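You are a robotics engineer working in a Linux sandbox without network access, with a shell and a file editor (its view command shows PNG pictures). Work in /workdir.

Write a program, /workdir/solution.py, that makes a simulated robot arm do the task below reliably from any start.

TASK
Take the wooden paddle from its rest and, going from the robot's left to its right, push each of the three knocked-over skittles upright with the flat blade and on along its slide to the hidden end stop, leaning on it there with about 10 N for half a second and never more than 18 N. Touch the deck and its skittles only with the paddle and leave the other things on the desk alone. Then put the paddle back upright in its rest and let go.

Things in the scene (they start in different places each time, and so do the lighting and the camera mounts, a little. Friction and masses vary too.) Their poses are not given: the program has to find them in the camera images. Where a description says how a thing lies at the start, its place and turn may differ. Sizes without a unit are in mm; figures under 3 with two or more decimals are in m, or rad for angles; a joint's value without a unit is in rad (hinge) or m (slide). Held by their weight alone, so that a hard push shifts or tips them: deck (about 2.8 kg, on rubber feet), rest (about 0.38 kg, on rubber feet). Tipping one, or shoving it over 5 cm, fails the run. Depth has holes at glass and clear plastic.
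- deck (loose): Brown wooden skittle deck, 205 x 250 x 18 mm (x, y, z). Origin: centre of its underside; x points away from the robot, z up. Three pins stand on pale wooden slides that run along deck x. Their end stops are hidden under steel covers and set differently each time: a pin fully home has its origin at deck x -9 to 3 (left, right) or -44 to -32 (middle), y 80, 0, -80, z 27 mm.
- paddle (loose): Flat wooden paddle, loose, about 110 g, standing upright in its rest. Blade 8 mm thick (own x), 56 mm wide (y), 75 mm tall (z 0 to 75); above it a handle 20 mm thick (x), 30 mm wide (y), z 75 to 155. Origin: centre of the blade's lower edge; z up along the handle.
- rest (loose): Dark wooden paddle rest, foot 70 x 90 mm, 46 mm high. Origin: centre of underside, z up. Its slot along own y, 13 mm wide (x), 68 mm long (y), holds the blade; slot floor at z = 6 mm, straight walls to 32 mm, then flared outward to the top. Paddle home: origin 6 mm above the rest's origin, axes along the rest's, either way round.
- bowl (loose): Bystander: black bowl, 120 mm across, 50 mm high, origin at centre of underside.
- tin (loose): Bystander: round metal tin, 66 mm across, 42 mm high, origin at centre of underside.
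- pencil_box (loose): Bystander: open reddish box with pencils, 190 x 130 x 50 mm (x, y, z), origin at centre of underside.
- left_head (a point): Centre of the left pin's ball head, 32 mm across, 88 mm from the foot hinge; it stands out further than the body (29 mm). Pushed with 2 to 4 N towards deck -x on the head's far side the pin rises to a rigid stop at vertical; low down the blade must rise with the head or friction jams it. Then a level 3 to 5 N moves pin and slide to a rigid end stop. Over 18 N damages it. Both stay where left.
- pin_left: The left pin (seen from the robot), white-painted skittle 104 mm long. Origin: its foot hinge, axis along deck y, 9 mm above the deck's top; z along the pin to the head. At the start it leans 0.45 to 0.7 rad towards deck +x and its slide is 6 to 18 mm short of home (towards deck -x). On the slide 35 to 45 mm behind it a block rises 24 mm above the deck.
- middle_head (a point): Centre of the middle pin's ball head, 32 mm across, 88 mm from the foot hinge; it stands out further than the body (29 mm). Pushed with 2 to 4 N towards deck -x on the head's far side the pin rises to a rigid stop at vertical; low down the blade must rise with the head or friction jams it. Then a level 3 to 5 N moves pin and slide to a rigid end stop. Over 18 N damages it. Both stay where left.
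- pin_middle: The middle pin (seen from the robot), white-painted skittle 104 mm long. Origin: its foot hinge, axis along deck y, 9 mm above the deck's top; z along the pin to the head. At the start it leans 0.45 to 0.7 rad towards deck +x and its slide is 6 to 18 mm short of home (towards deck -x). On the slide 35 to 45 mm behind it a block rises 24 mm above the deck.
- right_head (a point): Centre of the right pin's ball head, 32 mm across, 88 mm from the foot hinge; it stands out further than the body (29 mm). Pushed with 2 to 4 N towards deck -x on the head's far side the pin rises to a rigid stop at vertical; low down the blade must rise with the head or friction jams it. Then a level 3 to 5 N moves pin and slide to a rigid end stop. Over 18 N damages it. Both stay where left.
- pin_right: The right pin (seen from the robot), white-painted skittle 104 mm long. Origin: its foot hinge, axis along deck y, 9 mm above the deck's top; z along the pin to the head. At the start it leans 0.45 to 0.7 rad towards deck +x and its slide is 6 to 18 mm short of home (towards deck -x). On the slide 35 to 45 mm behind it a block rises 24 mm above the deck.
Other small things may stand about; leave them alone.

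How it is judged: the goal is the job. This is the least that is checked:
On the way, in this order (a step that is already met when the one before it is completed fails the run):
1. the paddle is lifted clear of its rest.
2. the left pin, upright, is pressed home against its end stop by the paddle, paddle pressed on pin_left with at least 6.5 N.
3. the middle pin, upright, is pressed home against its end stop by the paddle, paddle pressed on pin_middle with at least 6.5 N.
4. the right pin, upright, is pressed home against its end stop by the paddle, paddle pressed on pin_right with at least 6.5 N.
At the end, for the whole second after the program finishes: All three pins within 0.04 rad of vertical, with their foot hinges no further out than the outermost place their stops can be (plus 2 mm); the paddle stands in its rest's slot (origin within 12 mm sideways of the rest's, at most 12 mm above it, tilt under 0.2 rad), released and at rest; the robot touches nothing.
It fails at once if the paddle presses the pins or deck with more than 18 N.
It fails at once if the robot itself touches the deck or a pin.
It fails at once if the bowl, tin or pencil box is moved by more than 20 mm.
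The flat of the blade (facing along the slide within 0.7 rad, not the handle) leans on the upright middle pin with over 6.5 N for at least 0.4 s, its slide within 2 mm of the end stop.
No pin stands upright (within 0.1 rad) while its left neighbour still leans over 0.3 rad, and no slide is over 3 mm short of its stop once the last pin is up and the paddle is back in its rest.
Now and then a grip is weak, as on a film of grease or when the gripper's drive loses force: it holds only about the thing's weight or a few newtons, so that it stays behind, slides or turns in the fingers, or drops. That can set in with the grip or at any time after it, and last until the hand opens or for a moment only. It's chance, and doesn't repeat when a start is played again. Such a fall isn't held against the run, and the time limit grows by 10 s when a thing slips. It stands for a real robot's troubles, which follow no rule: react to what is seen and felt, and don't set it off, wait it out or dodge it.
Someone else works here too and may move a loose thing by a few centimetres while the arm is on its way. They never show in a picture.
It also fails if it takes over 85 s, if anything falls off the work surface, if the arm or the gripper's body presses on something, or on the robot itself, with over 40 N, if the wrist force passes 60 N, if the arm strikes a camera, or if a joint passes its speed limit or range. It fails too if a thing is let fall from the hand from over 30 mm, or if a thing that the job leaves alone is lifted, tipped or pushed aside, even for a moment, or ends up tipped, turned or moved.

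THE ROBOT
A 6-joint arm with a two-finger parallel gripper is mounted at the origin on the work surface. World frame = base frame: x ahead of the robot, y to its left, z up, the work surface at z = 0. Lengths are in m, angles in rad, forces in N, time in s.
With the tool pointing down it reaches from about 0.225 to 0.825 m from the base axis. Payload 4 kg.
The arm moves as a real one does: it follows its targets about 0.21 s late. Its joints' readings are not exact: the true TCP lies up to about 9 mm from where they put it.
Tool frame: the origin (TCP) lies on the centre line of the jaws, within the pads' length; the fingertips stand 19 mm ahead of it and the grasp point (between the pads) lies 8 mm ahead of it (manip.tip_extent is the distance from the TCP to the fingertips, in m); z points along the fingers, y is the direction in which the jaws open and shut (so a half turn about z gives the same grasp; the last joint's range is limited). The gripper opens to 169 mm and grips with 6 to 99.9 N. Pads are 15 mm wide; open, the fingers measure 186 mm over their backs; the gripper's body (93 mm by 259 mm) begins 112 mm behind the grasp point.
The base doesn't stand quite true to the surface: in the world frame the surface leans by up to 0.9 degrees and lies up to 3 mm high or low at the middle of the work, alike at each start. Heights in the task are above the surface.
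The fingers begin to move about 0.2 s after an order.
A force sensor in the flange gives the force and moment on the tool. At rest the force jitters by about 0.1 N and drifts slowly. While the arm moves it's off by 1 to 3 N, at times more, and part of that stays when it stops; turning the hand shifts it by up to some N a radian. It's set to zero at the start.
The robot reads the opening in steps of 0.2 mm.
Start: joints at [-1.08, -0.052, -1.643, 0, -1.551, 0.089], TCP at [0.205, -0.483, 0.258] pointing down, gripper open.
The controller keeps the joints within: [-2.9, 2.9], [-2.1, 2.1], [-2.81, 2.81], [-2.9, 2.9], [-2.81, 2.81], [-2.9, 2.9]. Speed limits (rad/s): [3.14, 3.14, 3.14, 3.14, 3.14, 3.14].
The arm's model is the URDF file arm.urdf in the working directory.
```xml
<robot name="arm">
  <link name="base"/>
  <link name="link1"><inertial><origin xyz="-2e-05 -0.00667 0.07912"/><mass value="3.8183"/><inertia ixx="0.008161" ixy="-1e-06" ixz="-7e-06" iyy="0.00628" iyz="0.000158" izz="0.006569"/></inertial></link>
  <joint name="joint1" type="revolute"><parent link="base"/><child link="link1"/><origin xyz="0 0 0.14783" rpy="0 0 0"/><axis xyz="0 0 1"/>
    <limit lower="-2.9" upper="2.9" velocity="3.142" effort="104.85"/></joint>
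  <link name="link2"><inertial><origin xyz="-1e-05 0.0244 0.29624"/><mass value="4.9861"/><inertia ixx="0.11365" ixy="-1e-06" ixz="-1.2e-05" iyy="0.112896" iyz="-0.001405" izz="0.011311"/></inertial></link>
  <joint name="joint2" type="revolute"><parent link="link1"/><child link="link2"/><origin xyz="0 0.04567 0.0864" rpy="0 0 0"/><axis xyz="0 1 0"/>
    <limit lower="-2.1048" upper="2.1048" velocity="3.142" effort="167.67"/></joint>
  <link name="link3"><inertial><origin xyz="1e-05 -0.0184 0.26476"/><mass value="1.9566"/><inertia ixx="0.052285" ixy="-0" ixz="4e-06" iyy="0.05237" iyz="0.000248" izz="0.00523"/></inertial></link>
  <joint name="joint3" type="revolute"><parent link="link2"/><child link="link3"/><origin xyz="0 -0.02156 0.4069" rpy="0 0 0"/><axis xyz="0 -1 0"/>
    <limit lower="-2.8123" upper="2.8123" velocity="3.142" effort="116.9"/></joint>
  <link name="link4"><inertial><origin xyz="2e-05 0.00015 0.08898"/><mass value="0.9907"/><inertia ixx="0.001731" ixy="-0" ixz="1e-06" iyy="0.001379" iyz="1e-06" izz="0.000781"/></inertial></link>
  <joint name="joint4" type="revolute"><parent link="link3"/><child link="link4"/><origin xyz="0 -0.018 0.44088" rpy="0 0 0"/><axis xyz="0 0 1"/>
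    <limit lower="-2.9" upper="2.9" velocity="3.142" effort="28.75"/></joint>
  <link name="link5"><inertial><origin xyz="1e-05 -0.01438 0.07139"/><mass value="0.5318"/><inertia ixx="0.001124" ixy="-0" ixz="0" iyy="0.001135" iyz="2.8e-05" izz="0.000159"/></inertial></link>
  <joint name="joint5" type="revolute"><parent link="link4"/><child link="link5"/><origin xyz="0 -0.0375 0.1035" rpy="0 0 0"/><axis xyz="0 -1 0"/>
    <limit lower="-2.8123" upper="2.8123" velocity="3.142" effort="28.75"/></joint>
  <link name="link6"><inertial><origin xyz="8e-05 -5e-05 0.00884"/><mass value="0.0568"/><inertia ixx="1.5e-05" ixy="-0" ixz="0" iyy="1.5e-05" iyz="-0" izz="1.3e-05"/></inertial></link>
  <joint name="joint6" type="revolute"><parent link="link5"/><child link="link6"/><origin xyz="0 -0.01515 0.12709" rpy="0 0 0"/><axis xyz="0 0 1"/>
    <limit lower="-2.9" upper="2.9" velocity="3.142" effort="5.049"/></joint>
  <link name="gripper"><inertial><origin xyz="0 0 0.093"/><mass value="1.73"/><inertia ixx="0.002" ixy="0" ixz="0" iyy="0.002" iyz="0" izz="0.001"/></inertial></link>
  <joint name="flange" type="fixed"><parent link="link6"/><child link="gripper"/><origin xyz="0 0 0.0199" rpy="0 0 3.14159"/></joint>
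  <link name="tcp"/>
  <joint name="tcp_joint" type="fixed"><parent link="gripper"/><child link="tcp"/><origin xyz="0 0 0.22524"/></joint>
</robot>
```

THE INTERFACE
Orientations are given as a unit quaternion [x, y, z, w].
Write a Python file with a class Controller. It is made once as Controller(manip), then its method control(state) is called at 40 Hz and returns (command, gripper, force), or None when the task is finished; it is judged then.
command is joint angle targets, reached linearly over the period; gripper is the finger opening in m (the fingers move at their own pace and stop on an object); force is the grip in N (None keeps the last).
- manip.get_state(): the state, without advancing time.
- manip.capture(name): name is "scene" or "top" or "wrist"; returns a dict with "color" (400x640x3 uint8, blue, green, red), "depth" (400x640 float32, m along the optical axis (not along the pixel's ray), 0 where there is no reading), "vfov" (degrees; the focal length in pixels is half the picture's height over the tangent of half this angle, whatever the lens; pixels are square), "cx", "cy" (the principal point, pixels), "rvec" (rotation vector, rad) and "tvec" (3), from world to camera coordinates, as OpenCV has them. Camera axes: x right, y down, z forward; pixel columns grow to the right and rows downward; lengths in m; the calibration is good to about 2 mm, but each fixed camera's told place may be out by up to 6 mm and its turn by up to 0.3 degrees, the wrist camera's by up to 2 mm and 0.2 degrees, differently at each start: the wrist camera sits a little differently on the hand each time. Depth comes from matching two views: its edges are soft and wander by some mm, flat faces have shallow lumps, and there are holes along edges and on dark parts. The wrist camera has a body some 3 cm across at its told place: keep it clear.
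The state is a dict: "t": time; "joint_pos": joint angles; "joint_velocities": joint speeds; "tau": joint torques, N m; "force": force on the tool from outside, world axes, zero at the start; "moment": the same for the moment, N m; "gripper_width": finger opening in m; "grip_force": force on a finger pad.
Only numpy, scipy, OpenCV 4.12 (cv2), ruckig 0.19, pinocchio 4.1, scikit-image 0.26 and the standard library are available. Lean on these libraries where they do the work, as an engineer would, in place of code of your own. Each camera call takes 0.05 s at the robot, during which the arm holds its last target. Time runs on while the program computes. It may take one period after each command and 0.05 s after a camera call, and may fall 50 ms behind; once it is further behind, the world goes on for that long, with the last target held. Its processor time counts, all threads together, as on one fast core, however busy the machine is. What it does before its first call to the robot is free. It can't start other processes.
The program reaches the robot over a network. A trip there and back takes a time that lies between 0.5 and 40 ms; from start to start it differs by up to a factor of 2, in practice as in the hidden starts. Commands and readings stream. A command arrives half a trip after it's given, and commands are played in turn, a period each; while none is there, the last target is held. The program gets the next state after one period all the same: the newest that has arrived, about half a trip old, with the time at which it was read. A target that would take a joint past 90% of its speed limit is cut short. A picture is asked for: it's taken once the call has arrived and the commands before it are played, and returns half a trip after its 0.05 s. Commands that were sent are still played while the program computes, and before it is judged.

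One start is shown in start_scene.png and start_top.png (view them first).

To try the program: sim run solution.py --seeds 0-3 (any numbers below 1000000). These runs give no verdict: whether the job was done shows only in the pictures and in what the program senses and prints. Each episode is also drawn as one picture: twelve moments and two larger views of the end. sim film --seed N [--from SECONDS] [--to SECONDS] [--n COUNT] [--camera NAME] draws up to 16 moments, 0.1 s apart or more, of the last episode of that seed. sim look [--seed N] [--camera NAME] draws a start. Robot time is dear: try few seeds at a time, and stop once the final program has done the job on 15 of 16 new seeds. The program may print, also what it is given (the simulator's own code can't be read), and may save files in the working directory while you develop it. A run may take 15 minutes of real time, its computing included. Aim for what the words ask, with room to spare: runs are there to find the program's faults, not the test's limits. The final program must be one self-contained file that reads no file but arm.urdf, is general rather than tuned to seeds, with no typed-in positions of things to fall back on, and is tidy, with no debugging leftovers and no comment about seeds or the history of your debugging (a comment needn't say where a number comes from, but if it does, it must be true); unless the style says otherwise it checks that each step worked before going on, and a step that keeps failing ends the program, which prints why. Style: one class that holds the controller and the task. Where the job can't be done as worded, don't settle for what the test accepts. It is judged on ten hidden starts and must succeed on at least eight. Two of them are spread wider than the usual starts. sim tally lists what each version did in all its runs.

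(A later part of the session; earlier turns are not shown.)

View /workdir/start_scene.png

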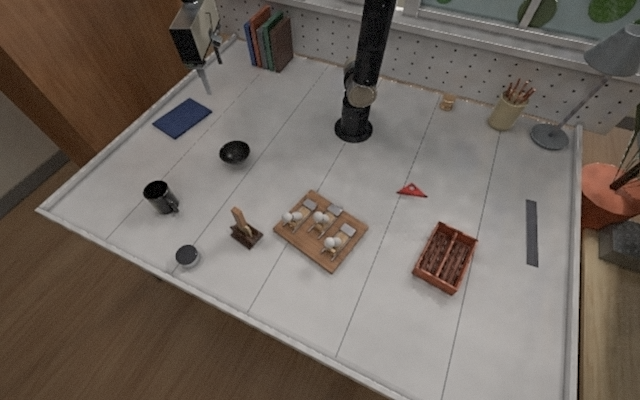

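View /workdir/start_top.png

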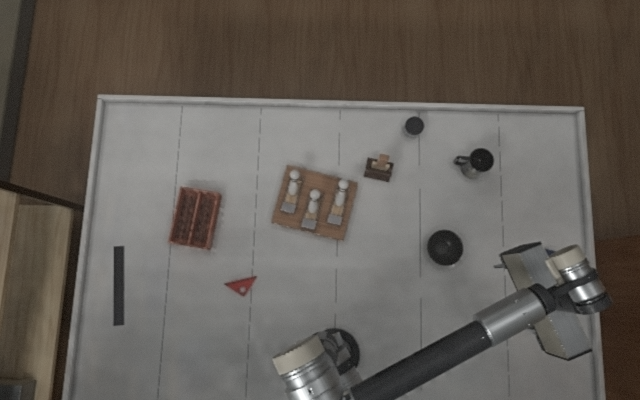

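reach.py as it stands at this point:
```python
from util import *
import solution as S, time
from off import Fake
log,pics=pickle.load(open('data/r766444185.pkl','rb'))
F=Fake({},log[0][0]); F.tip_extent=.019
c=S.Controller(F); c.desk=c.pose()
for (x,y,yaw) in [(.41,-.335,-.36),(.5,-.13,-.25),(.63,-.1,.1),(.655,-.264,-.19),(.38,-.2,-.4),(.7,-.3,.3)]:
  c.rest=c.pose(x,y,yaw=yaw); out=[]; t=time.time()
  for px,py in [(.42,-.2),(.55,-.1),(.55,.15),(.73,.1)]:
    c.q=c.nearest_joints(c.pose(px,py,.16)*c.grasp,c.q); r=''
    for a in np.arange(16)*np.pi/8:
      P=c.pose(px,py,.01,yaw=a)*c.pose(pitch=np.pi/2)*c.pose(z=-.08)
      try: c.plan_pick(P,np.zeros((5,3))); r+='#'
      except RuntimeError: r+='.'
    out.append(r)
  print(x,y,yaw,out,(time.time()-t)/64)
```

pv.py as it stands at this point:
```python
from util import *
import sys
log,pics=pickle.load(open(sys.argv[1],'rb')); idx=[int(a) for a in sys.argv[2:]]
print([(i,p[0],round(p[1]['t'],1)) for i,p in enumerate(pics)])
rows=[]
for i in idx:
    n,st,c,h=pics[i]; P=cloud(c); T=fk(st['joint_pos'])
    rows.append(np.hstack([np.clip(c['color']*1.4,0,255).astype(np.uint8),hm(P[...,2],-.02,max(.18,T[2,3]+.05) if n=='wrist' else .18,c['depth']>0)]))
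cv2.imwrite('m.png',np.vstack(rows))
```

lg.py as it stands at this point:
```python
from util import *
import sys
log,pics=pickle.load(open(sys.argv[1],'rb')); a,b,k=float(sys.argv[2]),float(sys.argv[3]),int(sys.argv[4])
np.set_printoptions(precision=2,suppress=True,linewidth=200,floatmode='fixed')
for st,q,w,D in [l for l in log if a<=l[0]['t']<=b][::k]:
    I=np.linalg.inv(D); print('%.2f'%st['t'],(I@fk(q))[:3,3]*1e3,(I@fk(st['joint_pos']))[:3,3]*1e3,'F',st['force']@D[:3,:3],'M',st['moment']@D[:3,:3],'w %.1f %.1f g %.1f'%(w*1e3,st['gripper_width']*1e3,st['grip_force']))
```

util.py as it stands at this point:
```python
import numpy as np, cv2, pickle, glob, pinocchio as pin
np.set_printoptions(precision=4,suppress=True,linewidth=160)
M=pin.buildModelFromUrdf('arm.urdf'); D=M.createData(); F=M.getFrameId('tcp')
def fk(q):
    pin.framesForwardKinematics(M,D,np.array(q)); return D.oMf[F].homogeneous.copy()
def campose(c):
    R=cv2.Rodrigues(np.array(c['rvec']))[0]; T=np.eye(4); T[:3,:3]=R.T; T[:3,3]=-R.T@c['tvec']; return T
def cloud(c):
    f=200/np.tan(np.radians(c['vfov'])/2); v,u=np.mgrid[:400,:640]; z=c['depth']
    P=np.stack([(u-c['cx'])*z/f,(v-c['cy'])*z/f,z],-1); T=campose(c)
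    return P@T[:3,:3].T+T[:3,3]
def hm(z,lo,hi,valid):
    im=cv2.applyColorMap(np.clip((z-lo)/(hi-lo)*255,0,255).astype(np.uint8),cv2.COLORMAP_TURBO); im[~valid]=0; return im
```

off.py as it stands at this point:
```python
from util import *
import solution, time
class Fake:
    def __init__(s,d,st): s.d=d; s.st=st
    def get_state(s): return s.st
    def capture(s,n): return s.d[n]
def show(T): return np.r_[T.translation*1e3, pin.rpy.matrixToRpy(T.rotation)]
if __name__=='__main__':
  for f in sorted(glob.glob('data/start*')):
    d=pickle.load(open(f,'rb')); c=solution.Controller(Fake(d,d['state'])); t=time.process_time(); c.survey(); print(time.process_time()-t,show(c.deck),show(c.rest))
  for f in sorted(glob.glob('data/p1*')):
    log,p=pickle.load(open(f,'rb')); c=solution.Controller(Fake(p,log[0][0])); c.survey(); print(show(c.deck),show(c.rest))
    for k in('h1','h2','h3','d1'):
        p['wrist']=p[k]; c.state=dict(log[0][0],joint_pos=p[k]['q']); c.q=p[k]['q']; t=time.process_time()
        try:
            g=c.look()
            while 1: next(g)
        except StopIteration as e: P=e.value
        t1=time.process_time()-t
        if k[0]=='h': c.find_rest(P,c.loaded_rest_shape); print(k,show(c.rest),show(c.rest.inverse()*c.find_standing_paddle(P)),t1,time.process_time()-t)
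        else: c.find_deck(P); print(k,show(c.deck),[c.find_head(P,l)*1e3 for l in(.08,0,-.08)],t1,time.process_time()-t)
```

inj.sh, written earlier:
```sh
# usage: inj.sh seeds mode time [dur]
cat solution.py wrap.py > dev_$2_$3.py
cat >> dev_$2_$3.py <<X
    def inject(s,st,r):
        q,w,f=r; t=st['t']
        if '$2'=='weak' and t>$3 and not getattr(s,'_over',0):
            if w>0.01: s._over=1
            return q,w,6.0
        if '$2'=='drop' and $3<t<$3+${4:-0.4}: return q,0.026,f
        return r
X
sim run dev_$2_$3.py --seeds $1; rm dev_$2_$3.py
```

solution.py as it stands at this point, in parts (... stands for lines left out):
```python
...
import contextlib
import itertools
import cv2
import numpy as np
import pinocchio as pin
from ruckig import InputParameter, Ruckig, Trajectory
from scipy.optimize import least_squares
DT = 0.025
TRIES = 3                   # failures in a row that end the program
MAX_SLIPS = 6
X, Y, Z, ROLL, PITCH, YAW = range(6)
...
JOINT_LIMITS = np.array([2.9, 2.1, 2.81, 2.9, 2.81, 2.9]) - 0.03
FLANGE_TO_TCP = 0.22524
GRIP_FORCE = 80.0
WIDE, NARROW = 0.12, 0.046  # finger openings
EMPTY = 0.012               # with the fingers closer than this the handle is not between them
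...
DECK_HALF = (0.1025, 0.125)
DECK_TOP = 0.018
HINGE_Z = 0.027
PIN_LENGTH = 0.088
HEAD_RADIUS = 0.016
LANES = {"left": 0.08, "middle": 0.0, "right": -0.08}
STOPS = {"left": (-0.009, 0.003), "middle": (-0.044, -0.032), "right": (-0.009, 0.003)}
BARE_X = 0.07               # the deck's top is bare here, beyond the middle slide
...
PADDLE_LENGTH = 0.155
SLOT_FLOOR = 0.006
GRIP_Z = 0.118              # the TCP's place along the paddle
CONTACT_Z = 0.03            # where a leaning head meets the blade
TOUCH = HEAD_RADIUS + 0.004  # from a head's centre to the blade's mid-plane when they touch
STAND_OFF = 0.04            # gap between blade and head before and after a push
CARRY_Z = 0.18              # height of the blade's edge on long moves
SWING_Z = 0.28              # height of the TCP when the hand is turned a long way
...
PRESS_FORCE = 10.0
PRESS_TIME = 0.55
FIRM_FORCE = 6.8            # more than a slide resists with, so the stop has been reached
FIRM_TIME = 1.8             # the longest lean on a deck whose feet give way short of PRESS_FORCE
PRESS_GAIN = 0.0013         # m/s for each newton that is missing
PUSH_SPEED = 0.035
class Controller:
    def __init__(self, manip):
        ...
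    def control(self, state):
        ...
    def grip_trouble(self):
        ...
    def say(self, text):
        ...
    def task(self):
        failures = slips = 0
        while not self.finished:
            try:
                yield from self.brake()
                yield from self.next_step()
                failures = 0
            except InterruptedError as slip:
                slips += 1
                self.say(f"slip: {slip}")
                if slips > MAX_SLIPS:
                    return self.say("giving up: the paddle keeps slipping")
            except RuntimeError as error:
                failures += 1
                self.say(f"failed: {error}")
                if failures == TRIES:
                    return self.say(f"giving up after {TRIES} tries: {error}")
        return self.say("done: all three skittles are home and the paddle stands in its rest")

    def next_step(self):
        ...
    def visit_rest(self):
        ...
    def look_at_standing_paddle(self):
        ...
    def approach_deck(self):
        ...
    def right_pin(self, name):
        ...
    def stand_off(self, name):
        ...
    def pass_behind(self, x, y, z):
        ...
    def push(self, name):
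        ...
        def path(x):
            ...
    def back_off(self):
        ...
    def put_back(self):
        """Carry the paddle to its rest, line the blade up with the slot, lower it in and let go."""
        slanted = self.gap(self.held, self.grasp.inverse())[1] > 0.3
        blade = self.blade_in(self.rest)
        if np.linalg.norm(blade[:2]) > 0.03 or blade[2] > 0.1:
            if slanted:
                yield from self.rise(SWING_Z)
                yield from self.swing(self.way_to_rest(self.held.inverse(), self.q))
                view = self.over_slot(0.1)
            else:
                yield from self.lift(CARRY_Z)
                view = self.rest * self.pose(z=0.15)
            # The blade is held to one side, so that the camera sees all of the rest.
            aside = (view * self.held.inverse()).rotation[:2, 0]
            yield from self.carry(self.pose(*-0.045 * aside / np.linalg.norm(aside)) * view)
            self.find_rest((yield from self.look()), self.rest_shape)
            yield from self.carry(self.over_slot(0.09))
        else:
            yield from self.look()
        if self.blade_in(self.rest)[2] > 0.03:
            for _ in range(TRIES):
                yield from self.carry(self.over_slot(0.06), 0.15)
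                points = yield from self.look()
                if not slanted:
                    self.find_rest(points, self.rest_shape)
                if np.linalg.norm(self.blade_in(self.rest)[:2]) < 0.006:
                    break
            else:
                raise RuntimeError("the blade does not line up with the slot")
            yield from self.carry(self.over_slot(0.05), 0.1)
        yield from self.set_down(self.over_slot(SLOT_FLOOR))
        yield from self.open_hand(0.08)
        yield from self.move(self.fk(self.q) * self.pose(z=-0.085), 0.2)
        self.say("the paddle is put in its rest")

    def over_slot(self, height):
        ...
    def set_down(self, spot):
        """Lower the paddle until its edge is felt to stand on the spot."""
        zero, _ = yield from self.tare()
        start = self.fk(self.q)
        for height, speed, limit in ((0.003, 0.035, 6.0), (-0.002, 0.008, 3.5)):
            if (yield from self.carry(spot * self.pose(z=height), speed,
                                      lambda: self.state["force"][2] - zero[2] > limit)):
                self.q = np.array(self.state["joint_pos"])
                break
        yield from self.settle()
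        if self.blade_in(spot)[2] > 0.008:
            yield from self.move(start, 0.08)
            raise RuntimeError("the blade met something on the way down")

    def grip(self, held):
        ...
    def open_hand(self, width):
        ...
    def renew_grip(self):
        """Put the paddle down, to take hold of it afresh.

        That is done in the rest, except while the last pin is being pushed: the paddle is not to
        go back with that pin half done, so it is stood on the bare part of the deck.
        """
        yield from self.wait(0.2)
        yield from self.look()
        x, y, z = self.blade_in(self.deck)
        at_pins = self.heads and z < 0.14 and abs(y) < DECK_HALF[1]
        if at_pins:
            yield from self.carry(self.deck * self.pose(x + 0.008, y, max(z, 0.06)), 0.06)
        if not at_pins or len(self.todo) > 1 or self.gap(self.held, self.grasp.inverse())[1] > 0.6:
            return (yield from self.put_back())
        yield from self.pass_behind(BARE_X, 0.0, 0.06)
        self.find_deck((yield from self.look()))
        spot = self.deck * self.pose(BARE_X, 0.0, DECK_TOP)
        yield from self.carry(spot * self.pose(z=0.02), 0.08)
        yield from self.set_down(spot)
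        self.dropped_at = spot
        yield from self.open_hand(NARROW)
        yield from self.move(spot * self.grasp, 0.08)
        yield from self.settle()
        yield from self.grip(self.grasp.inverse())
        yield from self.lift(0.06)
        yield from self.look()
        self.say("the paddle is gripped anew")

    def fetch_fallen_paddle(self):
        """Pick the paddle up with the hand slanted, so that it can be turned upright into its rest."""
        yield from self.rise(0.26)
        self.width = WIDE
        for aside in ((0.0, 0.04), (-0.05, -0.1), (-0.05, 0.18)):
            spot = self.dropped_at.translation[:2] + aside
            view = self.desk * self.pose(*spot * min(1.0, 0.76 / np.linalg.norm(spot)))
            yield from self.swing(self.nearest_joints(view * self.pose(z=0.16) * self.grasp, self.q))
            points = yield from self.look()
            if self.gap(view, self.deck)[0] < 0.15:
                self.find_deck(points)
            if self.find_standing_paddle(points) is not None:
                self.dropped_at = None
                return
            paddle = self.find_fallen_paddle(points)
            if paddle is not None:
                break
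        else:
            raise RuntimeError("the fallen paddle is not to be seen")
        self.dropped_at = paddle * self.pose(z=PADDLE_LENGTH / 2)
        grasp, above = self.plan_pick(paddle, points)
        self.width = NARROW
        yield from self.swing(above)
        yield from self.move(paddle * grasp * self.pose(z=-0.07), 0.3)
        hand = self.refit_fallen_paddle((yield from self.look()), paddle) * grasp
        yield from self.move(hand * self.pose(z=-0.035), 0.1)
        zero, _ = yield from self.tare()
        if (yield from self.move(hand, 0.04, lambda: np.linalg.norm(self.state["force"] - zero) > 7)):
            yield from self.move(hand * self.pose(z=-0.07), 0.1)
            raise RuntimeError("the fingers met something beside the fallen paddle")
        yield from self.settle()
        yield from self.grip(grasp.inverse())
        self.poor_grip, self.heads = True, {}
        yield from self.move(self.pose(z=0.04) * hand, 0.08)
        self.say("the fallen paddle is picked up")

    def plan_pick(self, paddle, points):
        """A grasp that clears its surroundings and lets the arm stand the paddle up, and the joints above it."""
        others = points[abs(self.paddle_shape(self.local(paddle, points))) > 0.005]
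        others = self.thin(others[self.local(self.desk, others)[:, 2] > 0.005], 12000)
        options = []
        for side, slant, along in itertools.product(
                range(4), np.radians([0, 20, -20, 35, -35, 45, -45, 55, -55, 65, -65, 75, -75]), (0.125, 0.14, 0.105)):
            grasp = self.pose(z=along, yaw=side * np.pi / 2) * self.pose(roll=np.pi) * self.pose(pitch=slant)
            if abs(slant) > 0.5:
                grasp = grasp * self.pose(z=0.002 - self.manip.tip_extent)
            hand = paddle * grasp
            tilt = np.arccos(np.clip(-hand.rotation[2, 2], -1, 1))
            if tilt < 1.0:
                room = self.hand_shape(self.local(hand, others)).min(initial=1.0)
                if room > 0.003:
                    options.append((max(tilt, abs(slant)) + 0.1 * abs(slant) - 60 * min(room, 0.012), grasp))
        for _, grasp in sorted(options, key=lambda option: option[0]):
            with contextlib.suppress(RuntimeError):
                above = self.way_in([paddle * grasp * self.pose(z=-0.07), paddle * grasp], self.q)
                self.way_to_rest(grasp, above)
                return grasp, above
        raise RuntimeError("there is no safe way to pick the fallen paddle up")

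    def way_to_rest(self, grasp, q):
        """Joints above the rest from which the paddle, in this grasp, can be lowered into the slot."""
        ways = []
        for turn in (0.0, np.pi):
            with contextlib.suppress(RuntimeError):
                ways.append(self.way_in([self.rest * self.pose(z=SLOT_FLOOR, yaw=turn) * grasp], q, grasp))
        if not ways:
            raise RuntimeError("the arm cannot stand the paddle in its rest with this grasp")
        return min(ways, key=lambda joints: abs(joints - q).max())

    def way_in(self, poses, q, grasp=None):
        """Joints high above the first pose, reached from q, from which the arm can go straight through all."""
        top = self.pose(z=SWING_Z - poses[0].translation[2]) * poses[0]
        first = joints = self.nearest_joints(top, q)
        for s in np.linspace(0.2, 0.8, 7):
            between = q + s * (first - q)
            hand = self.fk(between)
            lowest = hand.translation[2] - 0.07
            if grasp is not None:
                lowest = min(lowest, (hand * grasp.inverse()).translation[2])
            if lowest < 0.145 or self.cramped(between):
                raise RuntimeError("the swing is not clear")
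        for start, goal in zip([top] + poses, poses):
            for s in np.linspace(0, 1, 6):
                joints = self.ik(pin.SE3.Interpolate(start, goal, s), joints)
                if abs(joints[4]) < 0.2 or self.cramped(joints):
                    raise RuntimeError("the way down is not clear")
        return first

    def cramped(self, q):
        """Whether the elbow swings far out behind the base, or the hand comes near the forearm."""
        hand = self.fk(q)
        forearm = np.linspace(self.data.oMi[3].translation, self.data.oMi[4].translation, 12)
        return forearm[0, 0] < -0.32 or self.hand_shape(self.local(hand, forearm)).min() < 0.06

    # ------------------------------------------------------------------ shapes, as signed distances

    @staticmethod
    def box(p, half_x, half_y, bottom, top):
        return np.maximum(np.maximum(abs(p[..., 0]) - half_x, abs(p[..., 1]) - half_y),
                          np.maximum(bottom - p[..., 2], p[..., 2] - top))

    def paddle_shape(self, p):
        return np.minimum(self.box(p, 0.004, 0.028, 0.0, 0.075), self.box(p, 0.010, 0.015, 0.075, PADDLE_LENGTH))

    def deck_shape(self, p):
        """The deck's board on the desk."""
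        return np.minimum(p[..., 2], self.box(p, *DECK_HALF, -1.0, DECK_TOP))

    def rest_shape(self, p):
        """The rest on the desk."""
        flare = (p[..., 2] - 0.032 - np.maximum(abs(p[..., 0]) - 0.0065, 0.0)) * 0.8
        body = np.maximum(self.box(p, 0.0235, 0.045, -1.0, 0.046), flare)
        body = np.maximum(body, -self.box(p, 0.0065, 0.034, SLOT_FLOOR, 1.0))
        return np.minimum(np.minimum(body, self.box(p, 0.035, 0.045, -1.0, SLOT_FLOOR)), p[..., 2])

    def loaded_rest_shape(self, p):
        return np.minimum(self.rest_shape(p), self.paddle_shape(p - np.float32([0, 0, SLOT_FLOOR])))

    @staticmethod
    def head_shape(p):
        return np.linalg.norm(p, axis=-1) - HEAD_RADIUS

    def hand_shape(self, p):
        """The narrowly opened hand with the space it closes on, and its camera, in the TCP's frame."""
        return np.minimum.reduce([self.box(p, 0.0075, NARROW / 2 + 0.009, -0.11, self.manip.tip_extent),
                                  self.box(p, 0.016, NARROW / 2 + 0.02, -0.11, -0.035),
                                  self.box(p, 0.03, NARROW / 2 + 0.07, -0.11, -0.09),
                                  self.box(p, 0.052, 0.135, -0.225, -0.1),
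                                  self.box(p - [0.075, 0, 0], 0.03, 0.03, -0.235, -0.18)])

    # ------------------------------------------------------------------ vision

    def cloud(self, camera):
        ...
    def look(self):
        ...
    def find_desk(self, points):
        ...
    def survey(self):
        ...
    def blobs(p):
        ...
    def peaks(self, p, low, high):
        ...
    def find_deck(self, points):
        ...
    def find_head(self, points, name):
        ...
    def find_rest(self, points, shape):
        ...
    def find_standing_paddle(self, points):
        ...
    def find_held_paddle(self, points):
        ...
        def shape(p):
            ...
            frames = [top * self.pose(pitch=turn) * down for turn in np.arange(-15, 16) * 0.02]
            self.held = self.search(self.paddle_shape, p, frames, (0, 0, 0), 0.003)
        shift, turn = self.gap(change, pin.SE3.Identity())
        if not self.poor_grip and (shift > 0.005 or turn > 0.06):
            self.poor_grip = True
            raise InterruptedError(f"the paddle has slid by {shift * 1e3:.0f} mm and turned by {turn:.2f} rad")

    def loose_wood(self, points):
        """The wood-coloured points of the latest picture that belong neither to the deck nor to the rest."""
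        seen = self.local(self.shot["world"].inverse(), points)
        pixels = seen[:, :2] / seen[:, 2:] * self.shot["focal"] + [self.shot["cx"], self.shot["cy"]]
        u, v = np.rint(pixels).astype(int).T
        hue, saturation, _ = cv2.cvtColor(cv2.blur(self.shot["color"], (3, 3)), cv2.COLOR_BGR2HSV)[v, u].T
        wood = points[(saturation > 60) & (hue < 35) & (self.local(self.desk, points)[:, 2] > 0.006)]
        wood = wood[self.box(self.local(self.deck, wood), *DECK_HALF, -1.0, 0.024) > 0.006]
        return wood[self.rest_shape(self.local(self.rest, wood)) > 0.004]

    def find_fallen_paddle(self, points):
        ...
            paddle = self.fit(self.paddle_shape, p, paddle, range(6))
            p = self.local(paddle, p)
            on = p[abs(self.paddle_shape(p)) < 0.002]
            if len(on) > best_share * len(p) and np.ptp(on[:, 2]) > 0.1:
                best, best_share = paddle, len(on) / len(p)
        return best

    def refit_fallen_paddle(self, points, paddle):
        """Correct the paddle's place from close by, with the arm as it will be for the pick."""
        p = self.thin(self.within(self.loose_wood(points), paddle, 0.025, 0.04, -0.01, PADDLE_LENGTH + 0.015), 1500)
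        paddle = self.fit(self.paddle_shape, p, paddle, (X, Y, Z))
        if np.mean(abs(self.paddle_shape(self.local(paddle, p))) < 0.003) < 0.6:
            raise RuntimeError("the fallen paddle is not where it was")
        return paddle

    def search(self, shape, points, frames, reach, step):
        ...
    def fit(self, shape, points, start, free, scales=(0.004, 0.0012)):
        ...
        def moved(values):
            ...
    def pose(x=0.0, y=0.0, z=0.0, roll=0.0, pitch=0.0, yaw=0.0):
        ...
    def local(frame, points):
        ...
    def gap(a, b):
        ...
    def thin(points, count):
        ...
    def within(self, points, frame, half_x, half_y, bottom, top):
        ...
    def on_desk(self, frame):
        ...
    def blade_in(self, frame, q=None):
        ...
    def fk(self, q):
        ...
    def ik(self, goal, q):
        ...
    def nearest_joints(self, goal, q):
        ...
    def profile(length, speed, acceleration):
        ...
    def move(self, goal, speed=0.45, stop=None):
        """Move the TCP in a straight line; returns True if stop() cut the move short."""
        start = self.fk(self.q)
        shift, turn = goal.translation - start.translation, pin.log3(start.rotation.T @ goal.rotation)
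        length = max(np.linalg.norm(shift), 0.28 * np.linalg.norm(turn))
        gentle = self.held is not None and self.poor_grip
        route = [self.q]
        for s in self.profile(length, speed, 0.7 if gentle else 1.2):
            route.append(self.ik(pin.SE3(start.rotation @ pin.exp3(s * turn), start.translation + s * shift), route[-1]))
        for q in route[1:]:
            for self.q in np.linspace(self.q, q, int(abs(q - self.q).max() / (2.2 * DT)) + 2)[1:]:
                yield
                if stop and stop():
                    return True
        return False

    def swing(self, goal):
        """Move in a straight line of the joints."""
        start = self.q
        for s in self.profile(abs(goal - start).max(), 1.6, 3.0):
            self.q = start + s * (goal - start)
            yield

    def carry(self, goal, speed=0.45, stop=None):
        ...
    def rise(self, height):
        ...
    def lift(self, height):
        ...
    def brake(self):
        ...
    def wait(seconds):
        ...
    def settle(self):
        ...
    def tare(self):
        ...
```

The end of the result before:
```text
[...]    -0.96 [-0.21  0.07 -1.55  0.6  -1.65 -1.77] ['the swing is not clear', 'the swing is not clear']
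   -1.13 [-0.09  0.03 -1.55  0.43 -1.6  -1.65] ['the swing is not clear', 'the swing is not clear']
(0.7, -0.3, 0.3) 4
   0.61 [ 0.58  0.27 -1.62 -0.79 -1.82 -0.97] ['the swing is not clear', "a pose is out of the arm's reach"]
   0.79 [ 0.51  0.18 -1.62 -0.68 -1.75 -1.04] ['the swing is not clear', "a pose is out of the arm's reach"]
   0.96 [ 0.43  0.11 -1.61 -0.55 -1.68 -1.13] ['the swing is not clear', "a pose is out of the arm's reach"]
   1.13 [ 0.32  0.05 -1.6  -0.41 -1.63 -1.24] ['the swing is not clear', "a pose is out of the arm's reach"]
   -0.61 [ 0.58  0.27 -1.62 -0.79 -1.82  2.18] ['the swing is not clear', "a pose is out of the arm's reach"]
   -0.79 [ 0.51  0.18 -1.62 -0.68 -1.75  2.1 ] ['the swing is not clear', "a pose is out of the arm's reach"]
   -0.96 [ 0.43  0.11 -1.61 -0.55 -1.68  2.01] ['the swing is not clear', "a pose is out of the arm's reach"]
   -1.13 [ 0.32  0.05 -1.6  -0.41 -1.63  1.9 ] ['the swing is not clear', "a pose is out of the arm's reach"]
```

```bash
cd /workdir; python - <<'E'
s=open('solution.py').read()
def rep(a,b):
    global s
    assert a in s,a
    s=s.replace(a,b)
rep("between = q + s * (first - q)","between = self.arc(q, first, s)")
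rep('''    def swing(self, goal):
        """Move in a straight line of the joints."""
''','''    @staticmethod
    def arc(start, goal, s):
        """Joints a share s of the way along a swing; the forearm lifts on the way, so that the hand stays high."""
        hump = 0.12 * min(abs(goal - start).max(), 1.5) * 4 * s * (1 - s)
        return start + s * (goal - start) + [0, 0, hump, 0, 0, 0]

    def swing(self, goal):
        """Move the joints to a goal, however the hand has to turn for it."""
''')
rep("self.q = start + s * (goal - start)","self.q = self.arc(start, goal, s)")
rep("if lowest < 0.145 or","if lowest < 0.14 or")
open('solution.py','w').write(s)
E
python reach.py;  sh inj.sh 5 drop 6.8;  sh inj.sh 7 drop 7.6 0.8; sh inj.sh 8 drop 12.5 0.8
```

```text
0.41 -0.335 -0.36 ['################', '################', '################', '...############.'] 0.01489708200097084
0.5 -0.13 -0.25 ['..####..#######.', '...###########..', '....#####.#####.', '....#########...'] 0.022344909608364105
0.63 -0.1 0.1 ['################', '################', '################', '...############.'] 0.016088686883449554
0.655 -0.264 -0.19 ['################', '################', '################', '...############.'] 0.016172807663679123
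0.38 -0.2 -0.4 ['...###..#####...', '....#########...', '.....#########..', '....#########...'] 0.03235742449760437
0.7 -0.3 0.3 ['################', '################', '################', '...############.'] 0.0152752585709095
seed 5: ran (70.63 s, 0.22 s of it while the program computed)
  peaks (forces smoothed over 0.04 s; joint_speed as a share of its limit): {'wrist_N': 10.06, 'joint_speed': 0.5}
  printed:
    log data/r159205452.pkl
    deck [513.442 197.846   5.24    0.012   0.006  -0.126] rest [ 410.771 -334.752   -1.25     0.011    0.008   -0.359]
      5.6 s  the paddle is lifted from its rest
      7.0 s  slip: the grip has fallen to 0 N
      7.5 s  slip: the paddle has left the fingers
      8.5 s     standing None
      8.5 s     fallen [ 399.285 -180.236   12.003    1.178   -1.553   -2.526]
     11.4 s     refit [-1.7   -1.553  7.719  0.     0.     0.   ]
     15.1 s  the fallen paddle is picked up
     25.1 s  the paddle is put in its rest
     30.6 s  the paddle is lifted from its rest
     42.9 s  the left skittle is home at x = -5.8 mm, pressed with 9.6 N
     51.1 s  the middle skittle is home at x = -32.1 mm, pressed with 9.8 N
     60.6 s  the right skittle is home at x = -2.2 mm, pressed with 9.6 N
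     68.6 s  the paddle is put in its rest
     69.1 s     standing [  0.31   -0.669 161.153]
     69.1 s  done: all three skittles are home and the paddle stands in its rest
seed 5 drawn, picture: /workdir/pics/film_20_5.png
1 run
seed 7: ran (21.44 s, 0.3 s of it while the program computed)
  peaks (forces smoothed over 0.04 s; joint_speed as a share of its limit): {'wrist_N': 54.35, 'joint_speed': 0.52}
  printed:
    log data/r223170557.pkl
    deck [511.657 222.077   2.44    0.012   0.002  -0.156] rest [ 395.451 -269.28    -3.705    0.012   -0.003    0.273]
      5.2 s  the paddle is lifted from its rest
      7.8 s  slip: the grip has fallen to 0 N
      8.3 s  failed: the paddle is not to be seen in the hand
      8.6 s  failed: the paddle is not to be seen in the hand
      8.7 s  slip: the paddle has left the fingers
      9.8 s     standing None
      9.8 s     fallen None
     11.1 s     standing None
     11.1 s     fallen None
     12.6 s     standing None
     12.6 s     fallen [189.373 373.856  13.17   -1.982  -1.363  -2.286]
     17.8 s     refit [-0.876  2.338 -0.66  -0.     0.     0.   ]
     20.1 s  failed: the fingers met something beside the fallen paddle
     20.1 s  giving up after 3 tries: the fingers met something beside the fallen paddle
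seed 7 drawn, picture: /workdir/pics/film_21_7.png
1 run
seed 8: ran (36.07 s, 0.47 s of it while the program computed)
  peaks (forces smoothed over 0.04 s; joint_speed as a share of its limit): {'wrist_N': 3.3, 'joint_speed': 0.52}; upsets: ['deck was moved 16 mm at 19.6 s']
  printed:
    log data/r244680831.pkl
    deck [605.962 198.635   1.839   0.013   0.001   0.164] rest [ 603.316 -163.284   -2.707    0.012    0.005   -0.134]
      6.0 s  the paddle is lifted from its rest
     12.7 s  slip: the grip has fallen to 0 N
     13.0 s     held [ -3.1   -51.719 -22.999  -0.576   0.017  -0.011] n=123963
     13.6 s  slip: the paddle has left the fingers
     15.2 s     standing None
     15.2 s     fallen [823.631 318.758  22.606   2.949  -1.545  -2.015]
     15.2 s  failed: there is no safe way to pick the fallen paddle up
     16.3 s     standing None
     16.3 s     fallen [826.227 315.546  22.175   2.7    -1.546  -1.802]
     20.1 s     refit [ 0.489 -1.026  1.784  0.    -0.     0.   ]
     23.8 s  the fallen paddle is picked up
     28.6 s  failed: the rest is not in view
     31.6 s  failed: the rest is not in view
     34.6 s  failed: the rest is not in view
     34.6 s  giving up after 3 tries: the rest is not in view
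seed 8 drawn, picture: /workdir/pics/film_22_8.png
1 run
```

```bash
cd /workdir; python pv.py data/r223170557.pkl 7 9 10; cp m.png m1.png; python pv.py data/r244680831.pkl 7 8 10 11; python lg.py data/r223170557.pkl 18.4 20.2 4; python pv.py data/r159205452.pkl 5 >/dev/null;python pv.py data/r244680831.pkl 7 8 10 11 >/dev/null
```

View /workdir/m1.png

View /workdir/m.png

```text
[(0, 'scene', 0.0), (1, 'top', 0.0), (2, 'wrist', 1.6), (3, 'wrist', 3.1), (4, 'wrist', 5.2), (5, 'wrist', 8.3), (6, 'wrist', 8.6), (7, 'wrist', 9.8), (8, 'wrist', 11.1), (9, 'wrist', 12.6), (10, 'wrist', 17.8)]
[(0, 'scene', 0.0), (1, 'top', 0.0), (2, 'wrist', 2.5), (3, 'wrist', 3.9), (4, 'wrist', 6.0), (5, 'wrist', 8.7), (6, 'wrist', 10.8), (7, 'wrist', 13.0), (8, 'wrist', 15.2), (9, 'wrist', 16.3), (10, 'wrist', 20.1), (11, 'wrist', 24.0), (12, 'wrist', 28.6), (13, 'wrist', 28.9), (14, 'wrist', 31.6), (15, 'wrist', 31.9), (16, 'wrist', 34.6)]
18.41 [-265.15  -43.44   25.26] [-261.08  -50.41   32.32] F [-2.88 -4.53 -1.06] M [-1.26 -0.56  0.17] w 46.0 46.1 g 0.0
18.51 [-265.15  -43.44   25.26] [-264.06  -46.11   28.33] F [-3.79 -4.02 -1.64] M [-1.24 -0.56  0.17] w 46.0 46.1 g 0.0
18.61 [-265.15  -43.44   25.26] [-265.00  -44.32   26.45] F [-3.31 -5.42 -1.39] M [-1.24 -0.55  0.19] w 46.0 46.1 g 0.0
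18.71 [-265.15  -43.44   25.26] [-265.18  -43.66   25.73] F [-3.77 -5.05 -0.77] M [-1.23 -0.55  0.18] w 46.0 46.1 g 0.0
18.81 [-265.15  -43.44   25.26] [-265.15  -43.47   25.46] F [-3.35 -4.94 -1.01] M [-1.23 -0.55  0.16] w 46.0 46.1 g 0.0
18.91 [-265.35  -43.01   24.85] [-265.14  -43.44   25.34] F [-3.62 -5.37 -0.85] M [-1.23 -0.56  0.17] w 46.0 46.1 g 0.0
19.01 [-266.54  -40.50   22.49] [-265.12  -43.39   25.25] F [-3.38 -5.67 -1.06] M [-1.24 -0.55  0.18] w 46.0 46.1 g 0.0
19.11 [-267.82  -37.80   19.95] [-265.36  -42.65   24.53] F [-2.59 -5.67 -1.07] M [-1.24 -0.56  0.17] w 46.0 46.1 g 0.0
19.21 [-269.10  -35.11   17.41] [-266.23  -40.88   22.85] F [-3.00 -4.87 -1.86] M [-1.24 -0.56  0.16] w 46.0 46.1 g 0.0
19.31 [-270.38  -32.41   14.87] [-267.39  -38.56   20.64] F [-3.15 -4.75 -1.28] M [-1.23 -0.56  0.16] w 46.0 46.1 g 0.0
19.41 [-270.95  -31.19   13.72] [-267.94  -37.14   18.98] F [  0.51 -18.17  14.39] M [-0.95  0.48  0.85] w 46.0 46.1 g 8.4
19.51 [-269.46  -34.35   16.70] [-268.16  -36.43   18.52] F [  8.93 -40.37  34.02] M [-1.89  1.17  2.11] w 46.0 46.1 g 17.8
19.61 [-266.36  -40.88   22.84] [-268.15  -36.34   18.49] F [  7.81 -42.47  36.06] M [-1.95  1.51  2.47] w 46.0 46.1 g 18.9
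19.71 [-263.17  -47.61   29.19] [-267.85  -37.03   19.07] F [ -1.04 -18.38  13.59] M [-1.26  0.67  1.29] w 46.0 46.1 g 7.5
19.81 [-259.98  -54.35   35.53] [-267.57  -38.86   20.74] F [-4.84 -1.01 -3.90] M [-1.17 -0.56  0.14] w 46.0 46.1 g 0.0
19.91 [-256.79  -61.08   41.87] [-265.87  -44.79   25.63] F [-4.05 -4.34 -1.98] M [-1.25 -0.55  0.19] w 46.0 46.1 g 0.0
20.01 [-254.22  -66.50   46.97] [-262.37  -51.28   32.17] F [-3.77 -4.34 -0.86] M [-1.22 -0.54  0.14] w 46.0 46.1 g 0.0
20.11 [-253.73  -67.53   47.94] [-258.66  -57.88   38.72] F [-3.56 -4.08 -1.20] M [-1.24 -0.56  0.16] w 46.0 46.1 g 0.0
```

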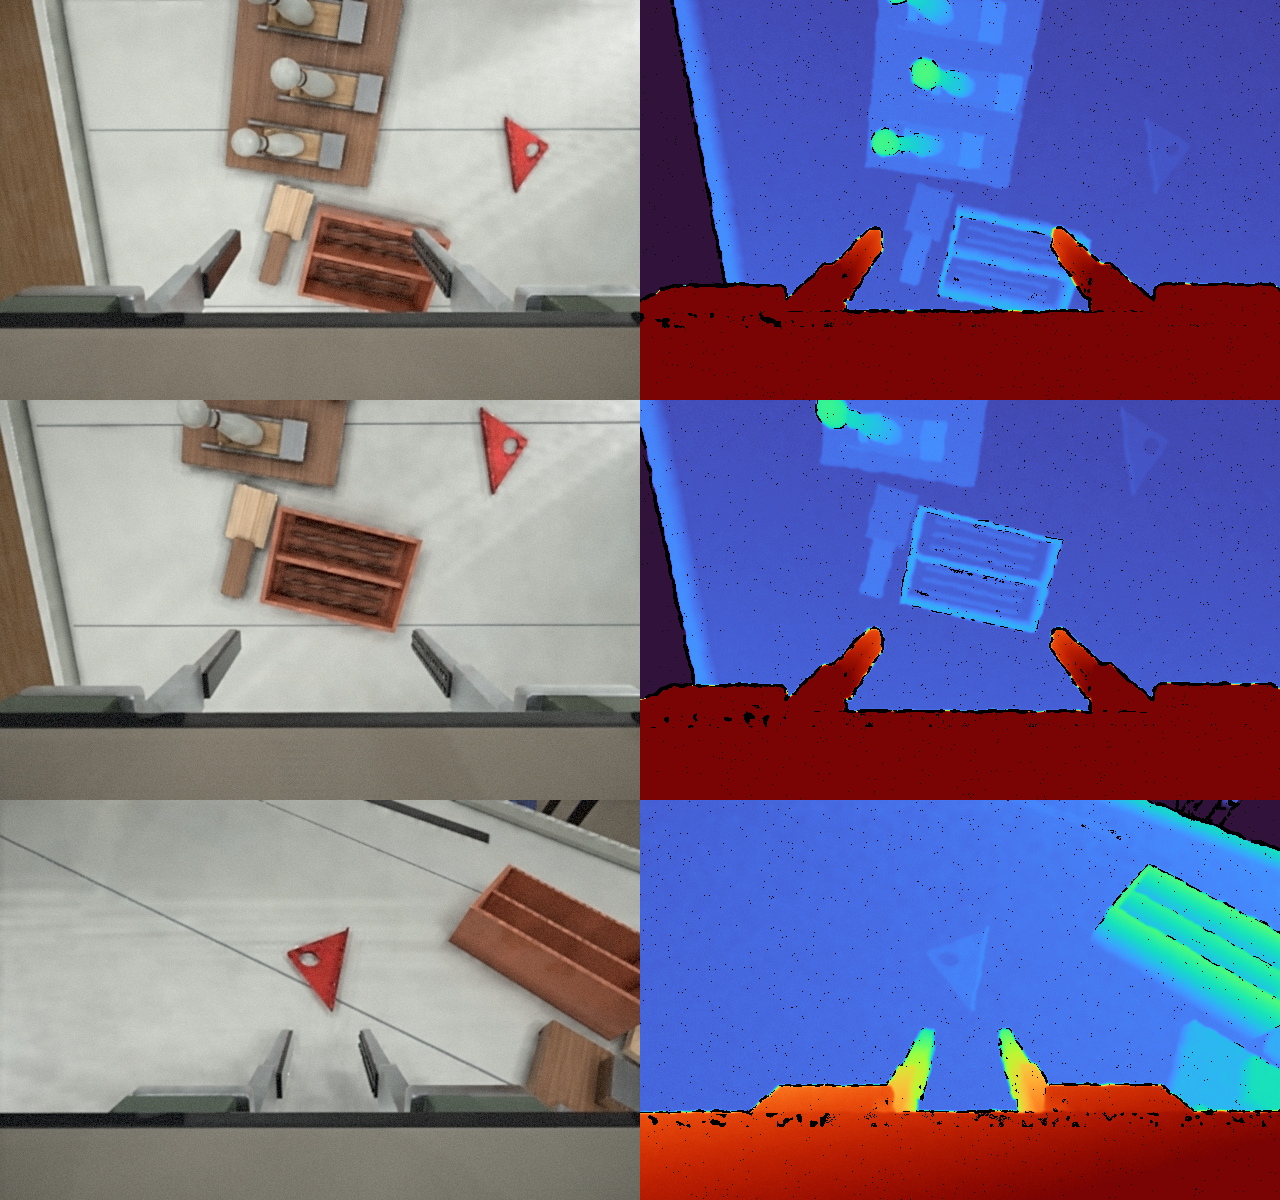

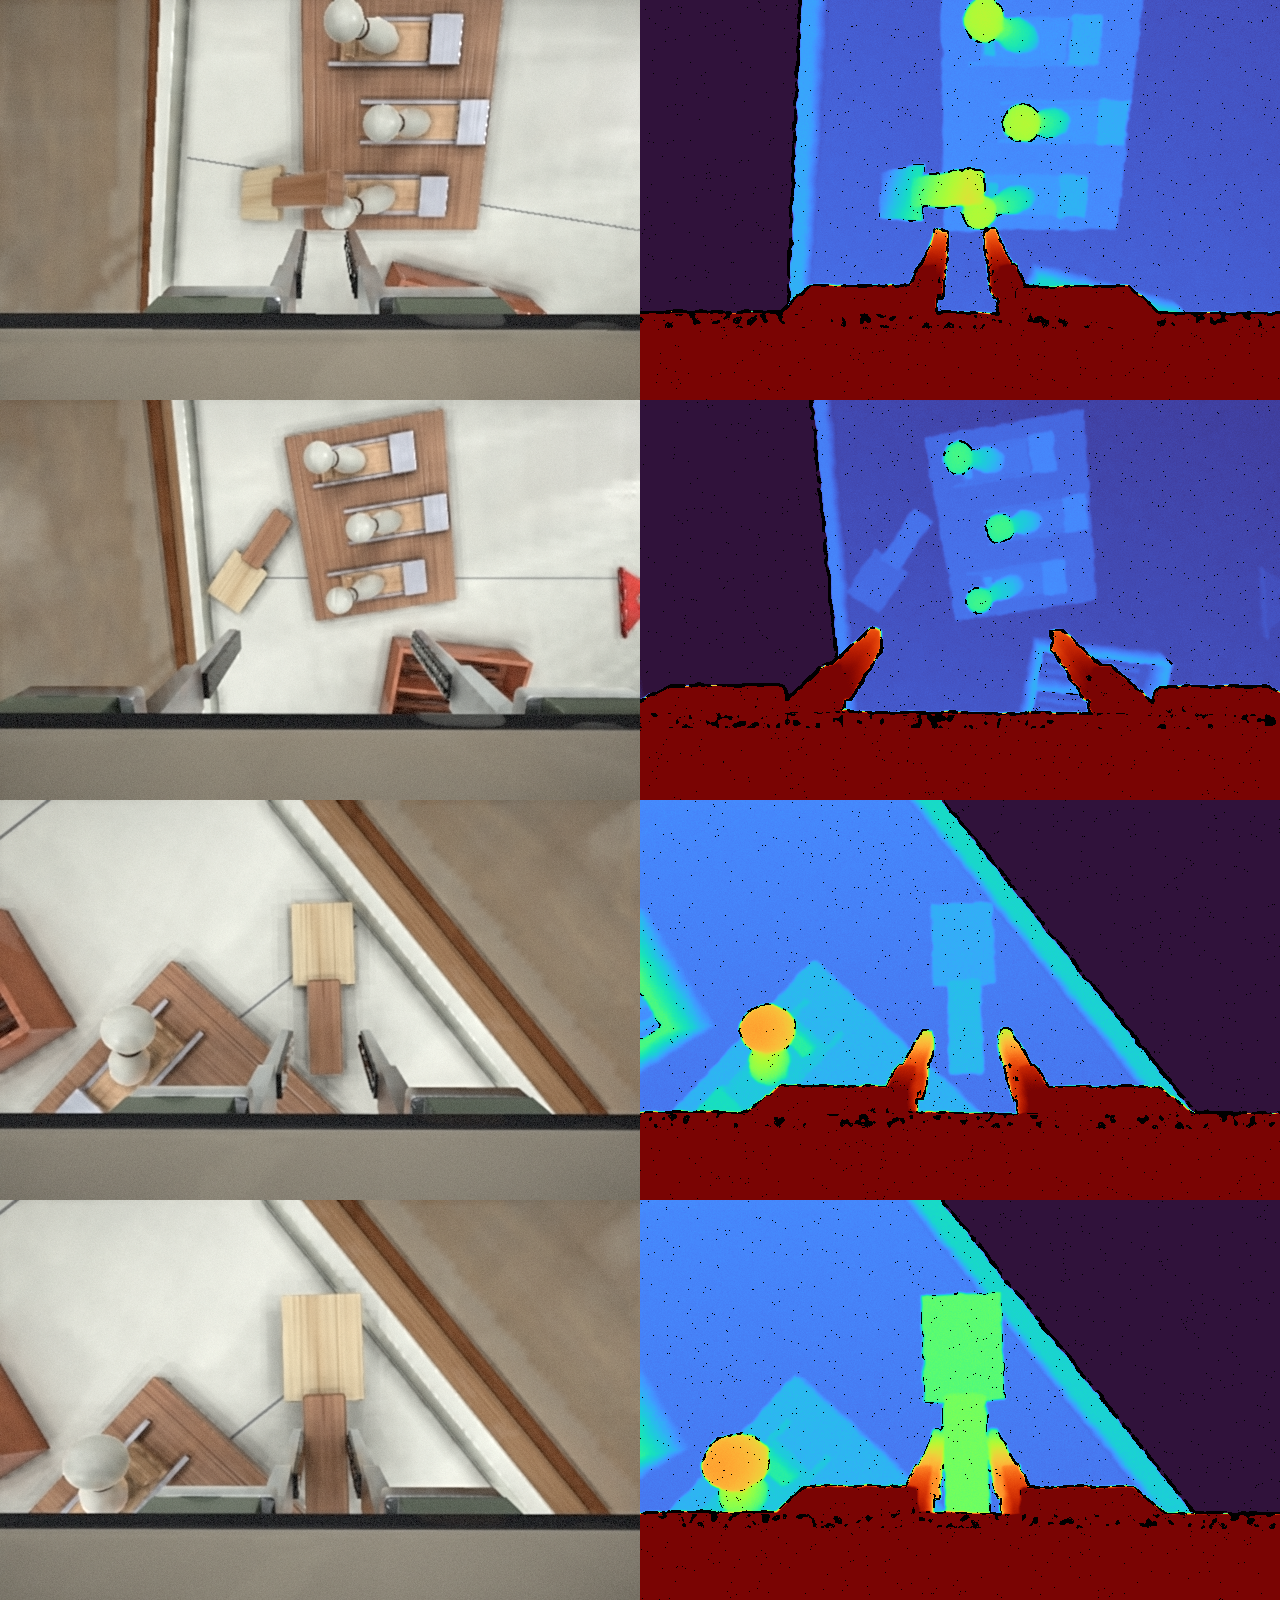

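```bash
cd /workdir; python - <<'E'
s=open('solution.py').read()
def between(a,b,new):
    global s
    i=s.index(a); j=s.index(b,i); s=s[:i]+new+s[j:]
def rep(a,b):
    global s
    assert a in s,a
    s=s.replace(a,b)
between("    def loose_wood","    def refit_fallen",'''    def project(self, points):
        """Rows, columns and depths of world points in the latest picture."""
        seen = self.local(self.shot["world"].inverse(), points)
        pixels = seen[:, :2] / seen[:, 2:] * self.shot["focal"] + [self.shot["cx"], self.shot["cy"]]
        height, width = self.shot["depth"].shape
        u, v = np.clip(np.rint(pixels), 0, [width - 1, height - 1]).astype(int).T
        return v, u, seen[:, 2]

    def loose_wood(self, points, least_hue=0):
        """The wood-coloured points of the latest picture that belong neither to the deck nor to the rest."""
        v, u, _ = self.project(points)
        hue, saturation, _ = cv2.cvtColor(cv2.blur(self.shot["color"], (3, 3)), cv2.COLOR_BGR2HSV)[v, u].T
        wood = points[(saturation > 50) & (hue >= least_hue) & (hue < 35)]
        wood = wood[self.local(self.desk, wood)[:, 2] > 0.006]
        wood = wood[self.box(self.local(self.deck, wood), *DECK_HALF, -1.0, 0.024) > 0.006]
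        return wood[self.rest_shape(self.local(self.rest, wood)) > 0.004]

    def find_fallen_paddle(self, points):
        """The pose of the paddle lying about, or None. Tried on each piece of wood, and each pale (blade) one."""
        wood = self.loose_wood(points)
        turns = [self.pose(roll=roll) for roll in np.arange(24) * np.pi / 12]
        turns += [self.pose(roll=end) * self.pose(yaw=spin) for end in (0, np.pi) for spin in np.arange(1, 6) * np.pi / 6]
        best, best_match = None, 0.55
        for blob in self.blobs(wood) + self.blobs(self.loose_wood(points, least_hue=16)):
            if len(blob) < 200 or np.ptp(blob, axis=0).max() > 0.22:
                continue
            axes = np.linalg.eigh(np.cov(blob.T))[1]
            middle = pin.SE3(axes * np.linalg.det(axes), blob.mean(0))
            near = wood[np.linalg.norm(wood - middle.translation, axis=1) < 0.13]
            frames = [middle * turn * self.pose(z=-0.055) for turn in turns]
            sample = np.vstack([self.thin(blob, 100), self.thin(near, 150)])
            paddle = self.search(self.paddle_shape, sample, frames, (0.006, 0.012, 0.036), 0.006)
            near = self.thin(near[self.paddle_shape(self.local(paddle, near)) < 0.012], 1200)
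            if len(near) > 200:
                paddle = self.fit(self.paddle_shape, near, paddle, range(6))
                match = self.paddle_match(paddle)
                if match > best_match:
                    best, best_match = paddle, match
        return best

    def paddle_match(self, paddle):
        """How well the latest picture bears a pose out: 1 if all of the paddle shows, less if hidden or absent."""
        grid = np.mgrid[0:1, -0.024:0.025:0.004, 0.004:PADDLE_LENGTH - 0.003:0.004].reshape(3, -1).T
        grid = grid[self.paddle_shape(grid) < -0.003]
        core = self.local(paddle.inverse(), grid)
        v, u, depth = self.project(core)
        measured = self.shot["depth"][v, u]
        surface = self.local(paddle, core + (core - self.shot["world"].inverse().translation) * (measured / depth - 1)[:, None])
        shows = (abs(self.paddle_shape(surface)) < 0.003) & (self.local(self.desk, core)[:, 2] > 0.001)
        score = shows - 2.0 * (measured > depth + 0.003)
        return min(score[grid[:, 2] < 0.075].mean(), score[grid[:, 2] > 0.075].mean()) / 2 + score.mean() / 2

''')
rep('''        if np.mean(abs(self.paddle_shape(self.local(paddle, p))) < 0.003) < 0.6:''','''        if np.mean(abs(self.paddle_shape(self.local(paddle, p))) < 0.003) < 0.5:''')
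rep("65, -65, 75, -75]","65, -65]")
between("            if slanted:\n                yield from self.rise","            self.find_rest((yield from self.look())",'''            # The blade is first held to one side, so that the camera sees all of the rest.
            if slanted:
                yield from self.rise(SWING_Z)
                yield from self.swing(self.way_to_rest(self.held.inverse(), self.q))
                back = -0.05 * self.fk(self.q).rotation[:2, 2]
                aside = 0.07 * self.rest.rotation[:2, 1] * np.sign(self.local(self.rest, self.deck.translation)[1])
                yield from self.carry(self.pose(*back - aside) * self.over_slot(0.09))
            else:
                yield from self.lift(CARRY_Z)
                yield from self.carry(self.rest * self.pose(y=0.045, z=0.15))
''')
rep('''        ways = []
        for turn in (0.0, np.pi):
            with contextlib.suppress(RuntimeError):
                ways.append(self.way_in([self.rest * self.pose(z=SLOT_FLOOR, yaw=turn) * grasp], q, grasp))
''','''        top = HINGE_Z + PIN_LENGTH + HEAD_RADIUS
        pins = np.array([self.deck * np.array([x, y, top]) for x in np.arange(-4, 9) * 0.01 for y in LANES.values()])
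        ways = []
        for turn in (0.0, np.pi):
            hand = self.rest * self.pose(z=SLOT_FLOOR, yaw=turn) * grasp
            if self.hand_shape(self.local(hand, pins)).min() > HEAD_RADIUS:
                with contextlib.suppress(RuntimeError):
                    ways.append(self.way_in([hand], q, grasp))
''')
rep('''        yield from self.move(hand * self.pose(z=-0.035), 0.1)
        zero, _ = yield from self.tare()
        if (yield from self.move(hand, 0.04, lambda: np.linalg.norm(self.state["force"] - zero) > 7)):
''','''        yield from self.move(hand * self.pose(z=-0.03), 0.1)
        zero, _ = yield from self.tare()
        if (yield from self.move(hand, 0.02, lambda: np.linalg.norm(self.state["force"] - zero) > 6)):
''')
rep('''                if stop and stop():
                    return True''','''                if stop and stop():
                    self.q = np.array(self.state["joint_pos"])
                    return True''')
rep('''                self.q = np.array(self.state["joint_pos"])
                break
        yield from self.settle()''','''                break
        yield from self.settle()''')
rep("((0.003, 0.035, 6.0)","((0.003, 0.025, 6.0)")
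rep("                slips += 1\n","                failures, slips = 0, slips + 1\n")
open('solution.py','w').write(s)
E
cat > off2.py <<'E'
from util import *
import solution as S, time, sys
from off import Fake, show
def load(f,i):
    log,pics=pickle.load(open(f,'rb')); n,st,shot,k=pics[i]
    F=Fake({'wrist':shot},st); F.tip_extent=.019; c=S.Controller(F)
    c.deck=pin.SE3(k['deck']); c.rest=pin.SE3(k['rest']); c.held=None if k['held'] is None else pin.SE3(k['held']); c.poor_grip=True
    g=c.look()
    try:
        while 1: next(g)
    except StopIteration as e: return c,e.value
if __name__=='__main__':
  for f,ii in [('223170557',(7,8,9,10)),('244680831',(8,9,10)),('159205452',(5,6)),('778722748',(9,10,11,13,14)),('766444185',(5,))]:
    for i in ii:
        c,P=load(f'data/r{f}.pkl',i); ms=[]; o=c.paddle_match
        c.paddle_match=lambda p:(ms.append(round(float(o(p)),2)),o(p))[1]
        t=time.time(); r=c.find_fallen_paddle(P); t=time.time()-t
        plan=None
        if r is not None:
            try: g,_=c.plan_pick(r,P); plan=show(g)
            except RuntimeError as e: plan=e
        print(f,i,None if r is None else show(r),ms,round(t,2),plan)
E
python off2.py
```

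```text
223170557 7 None [-0.13, -1.27, 0.53, -0.33, -0.19, -0.6] 0.21 None
223170557 8 None [-0.8] 0.04 None
223170557 9 None [-1.83, -0.86] 0.07 None
223170557 10 None [-1.44, -0.31, -1.0] 0.12 None
244680831 8 [821.4182 319.2554  22.5628   2.9625  -1.5456  -2.0109] [-1.09, -0.43, 0.99, 0.99] 0.13 there is no safe way to pick the fallen paddle up
244680831 9 [821.5245 318.5773  22.1276   3.0134  -1.5485  -2.0702] [0.04, -1.3, 1.0, 1.0] 0.13 there is no safe way to pick the fallen paddle up
244680831 10 [821.5688 316.7571  22.35    -3.0907  -1.5521  -2.2688] [-1.03, -1.53, -1.18, -1.0, -1.91, 1.0, 1.0] 0.23 [ 12.0208  -0.     117.0208   3.1416  -0.7854  -3.1416]
159205452 5 [ 399.6843 -179.1764   12.1593    1.1428   -1.5558   -2.4933] [0.99, 0.99] 0.07 [ 12.0208   0.     137.0208   3.1416   0.7854   0.    ]
159205452 6 [ 395.2995 -173.2972    9.2319    0.3857   -1.5476   -1.7665] [0.98, -1.43, 0.98] 0.1 there is no safe way to pick the fallen paddle up
778722748 9 [741.185  -37.4062   9.7481  -0.007    0.6735   3.0907] [0.98, 0.98] 0.07 [  0.       0.     105.       3.1416   0.3491   3.1416]
778722748 10 None [-1.02, -1.11] 0.08 None
778722748 11 [742.5873 -34.7159   9.8302   0.0034  -0.6782  -0.0398] [0.98, 0.98] 0.07 [  0.       0.     105.       3.1416   0.3491   0.    ]
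778722748 13 [745.7934 -32.5086  10.1095   0.009   -0.6964  -0.0335] [0.98, -1.53, 0.98] 0.1 [  0.       0.     105.       3.1416   0.3491   0.    ]
778722748 14 [744.2413 -34.6771  10.352   -0.0264   0.6904   3.0864] [1.0, -1.46, 1.0] 0.11 [  0.       0.     105.       3.1416   0.3491   3.1416]
766444185 5 [ 403.4035 -182.6254   11.9946    1.0725   -1.5534   -2.5211] [0.96, 0.96] 0.08 [ 12.0208   0.     137.0208   3.1416   0.7854   0.    ]
```

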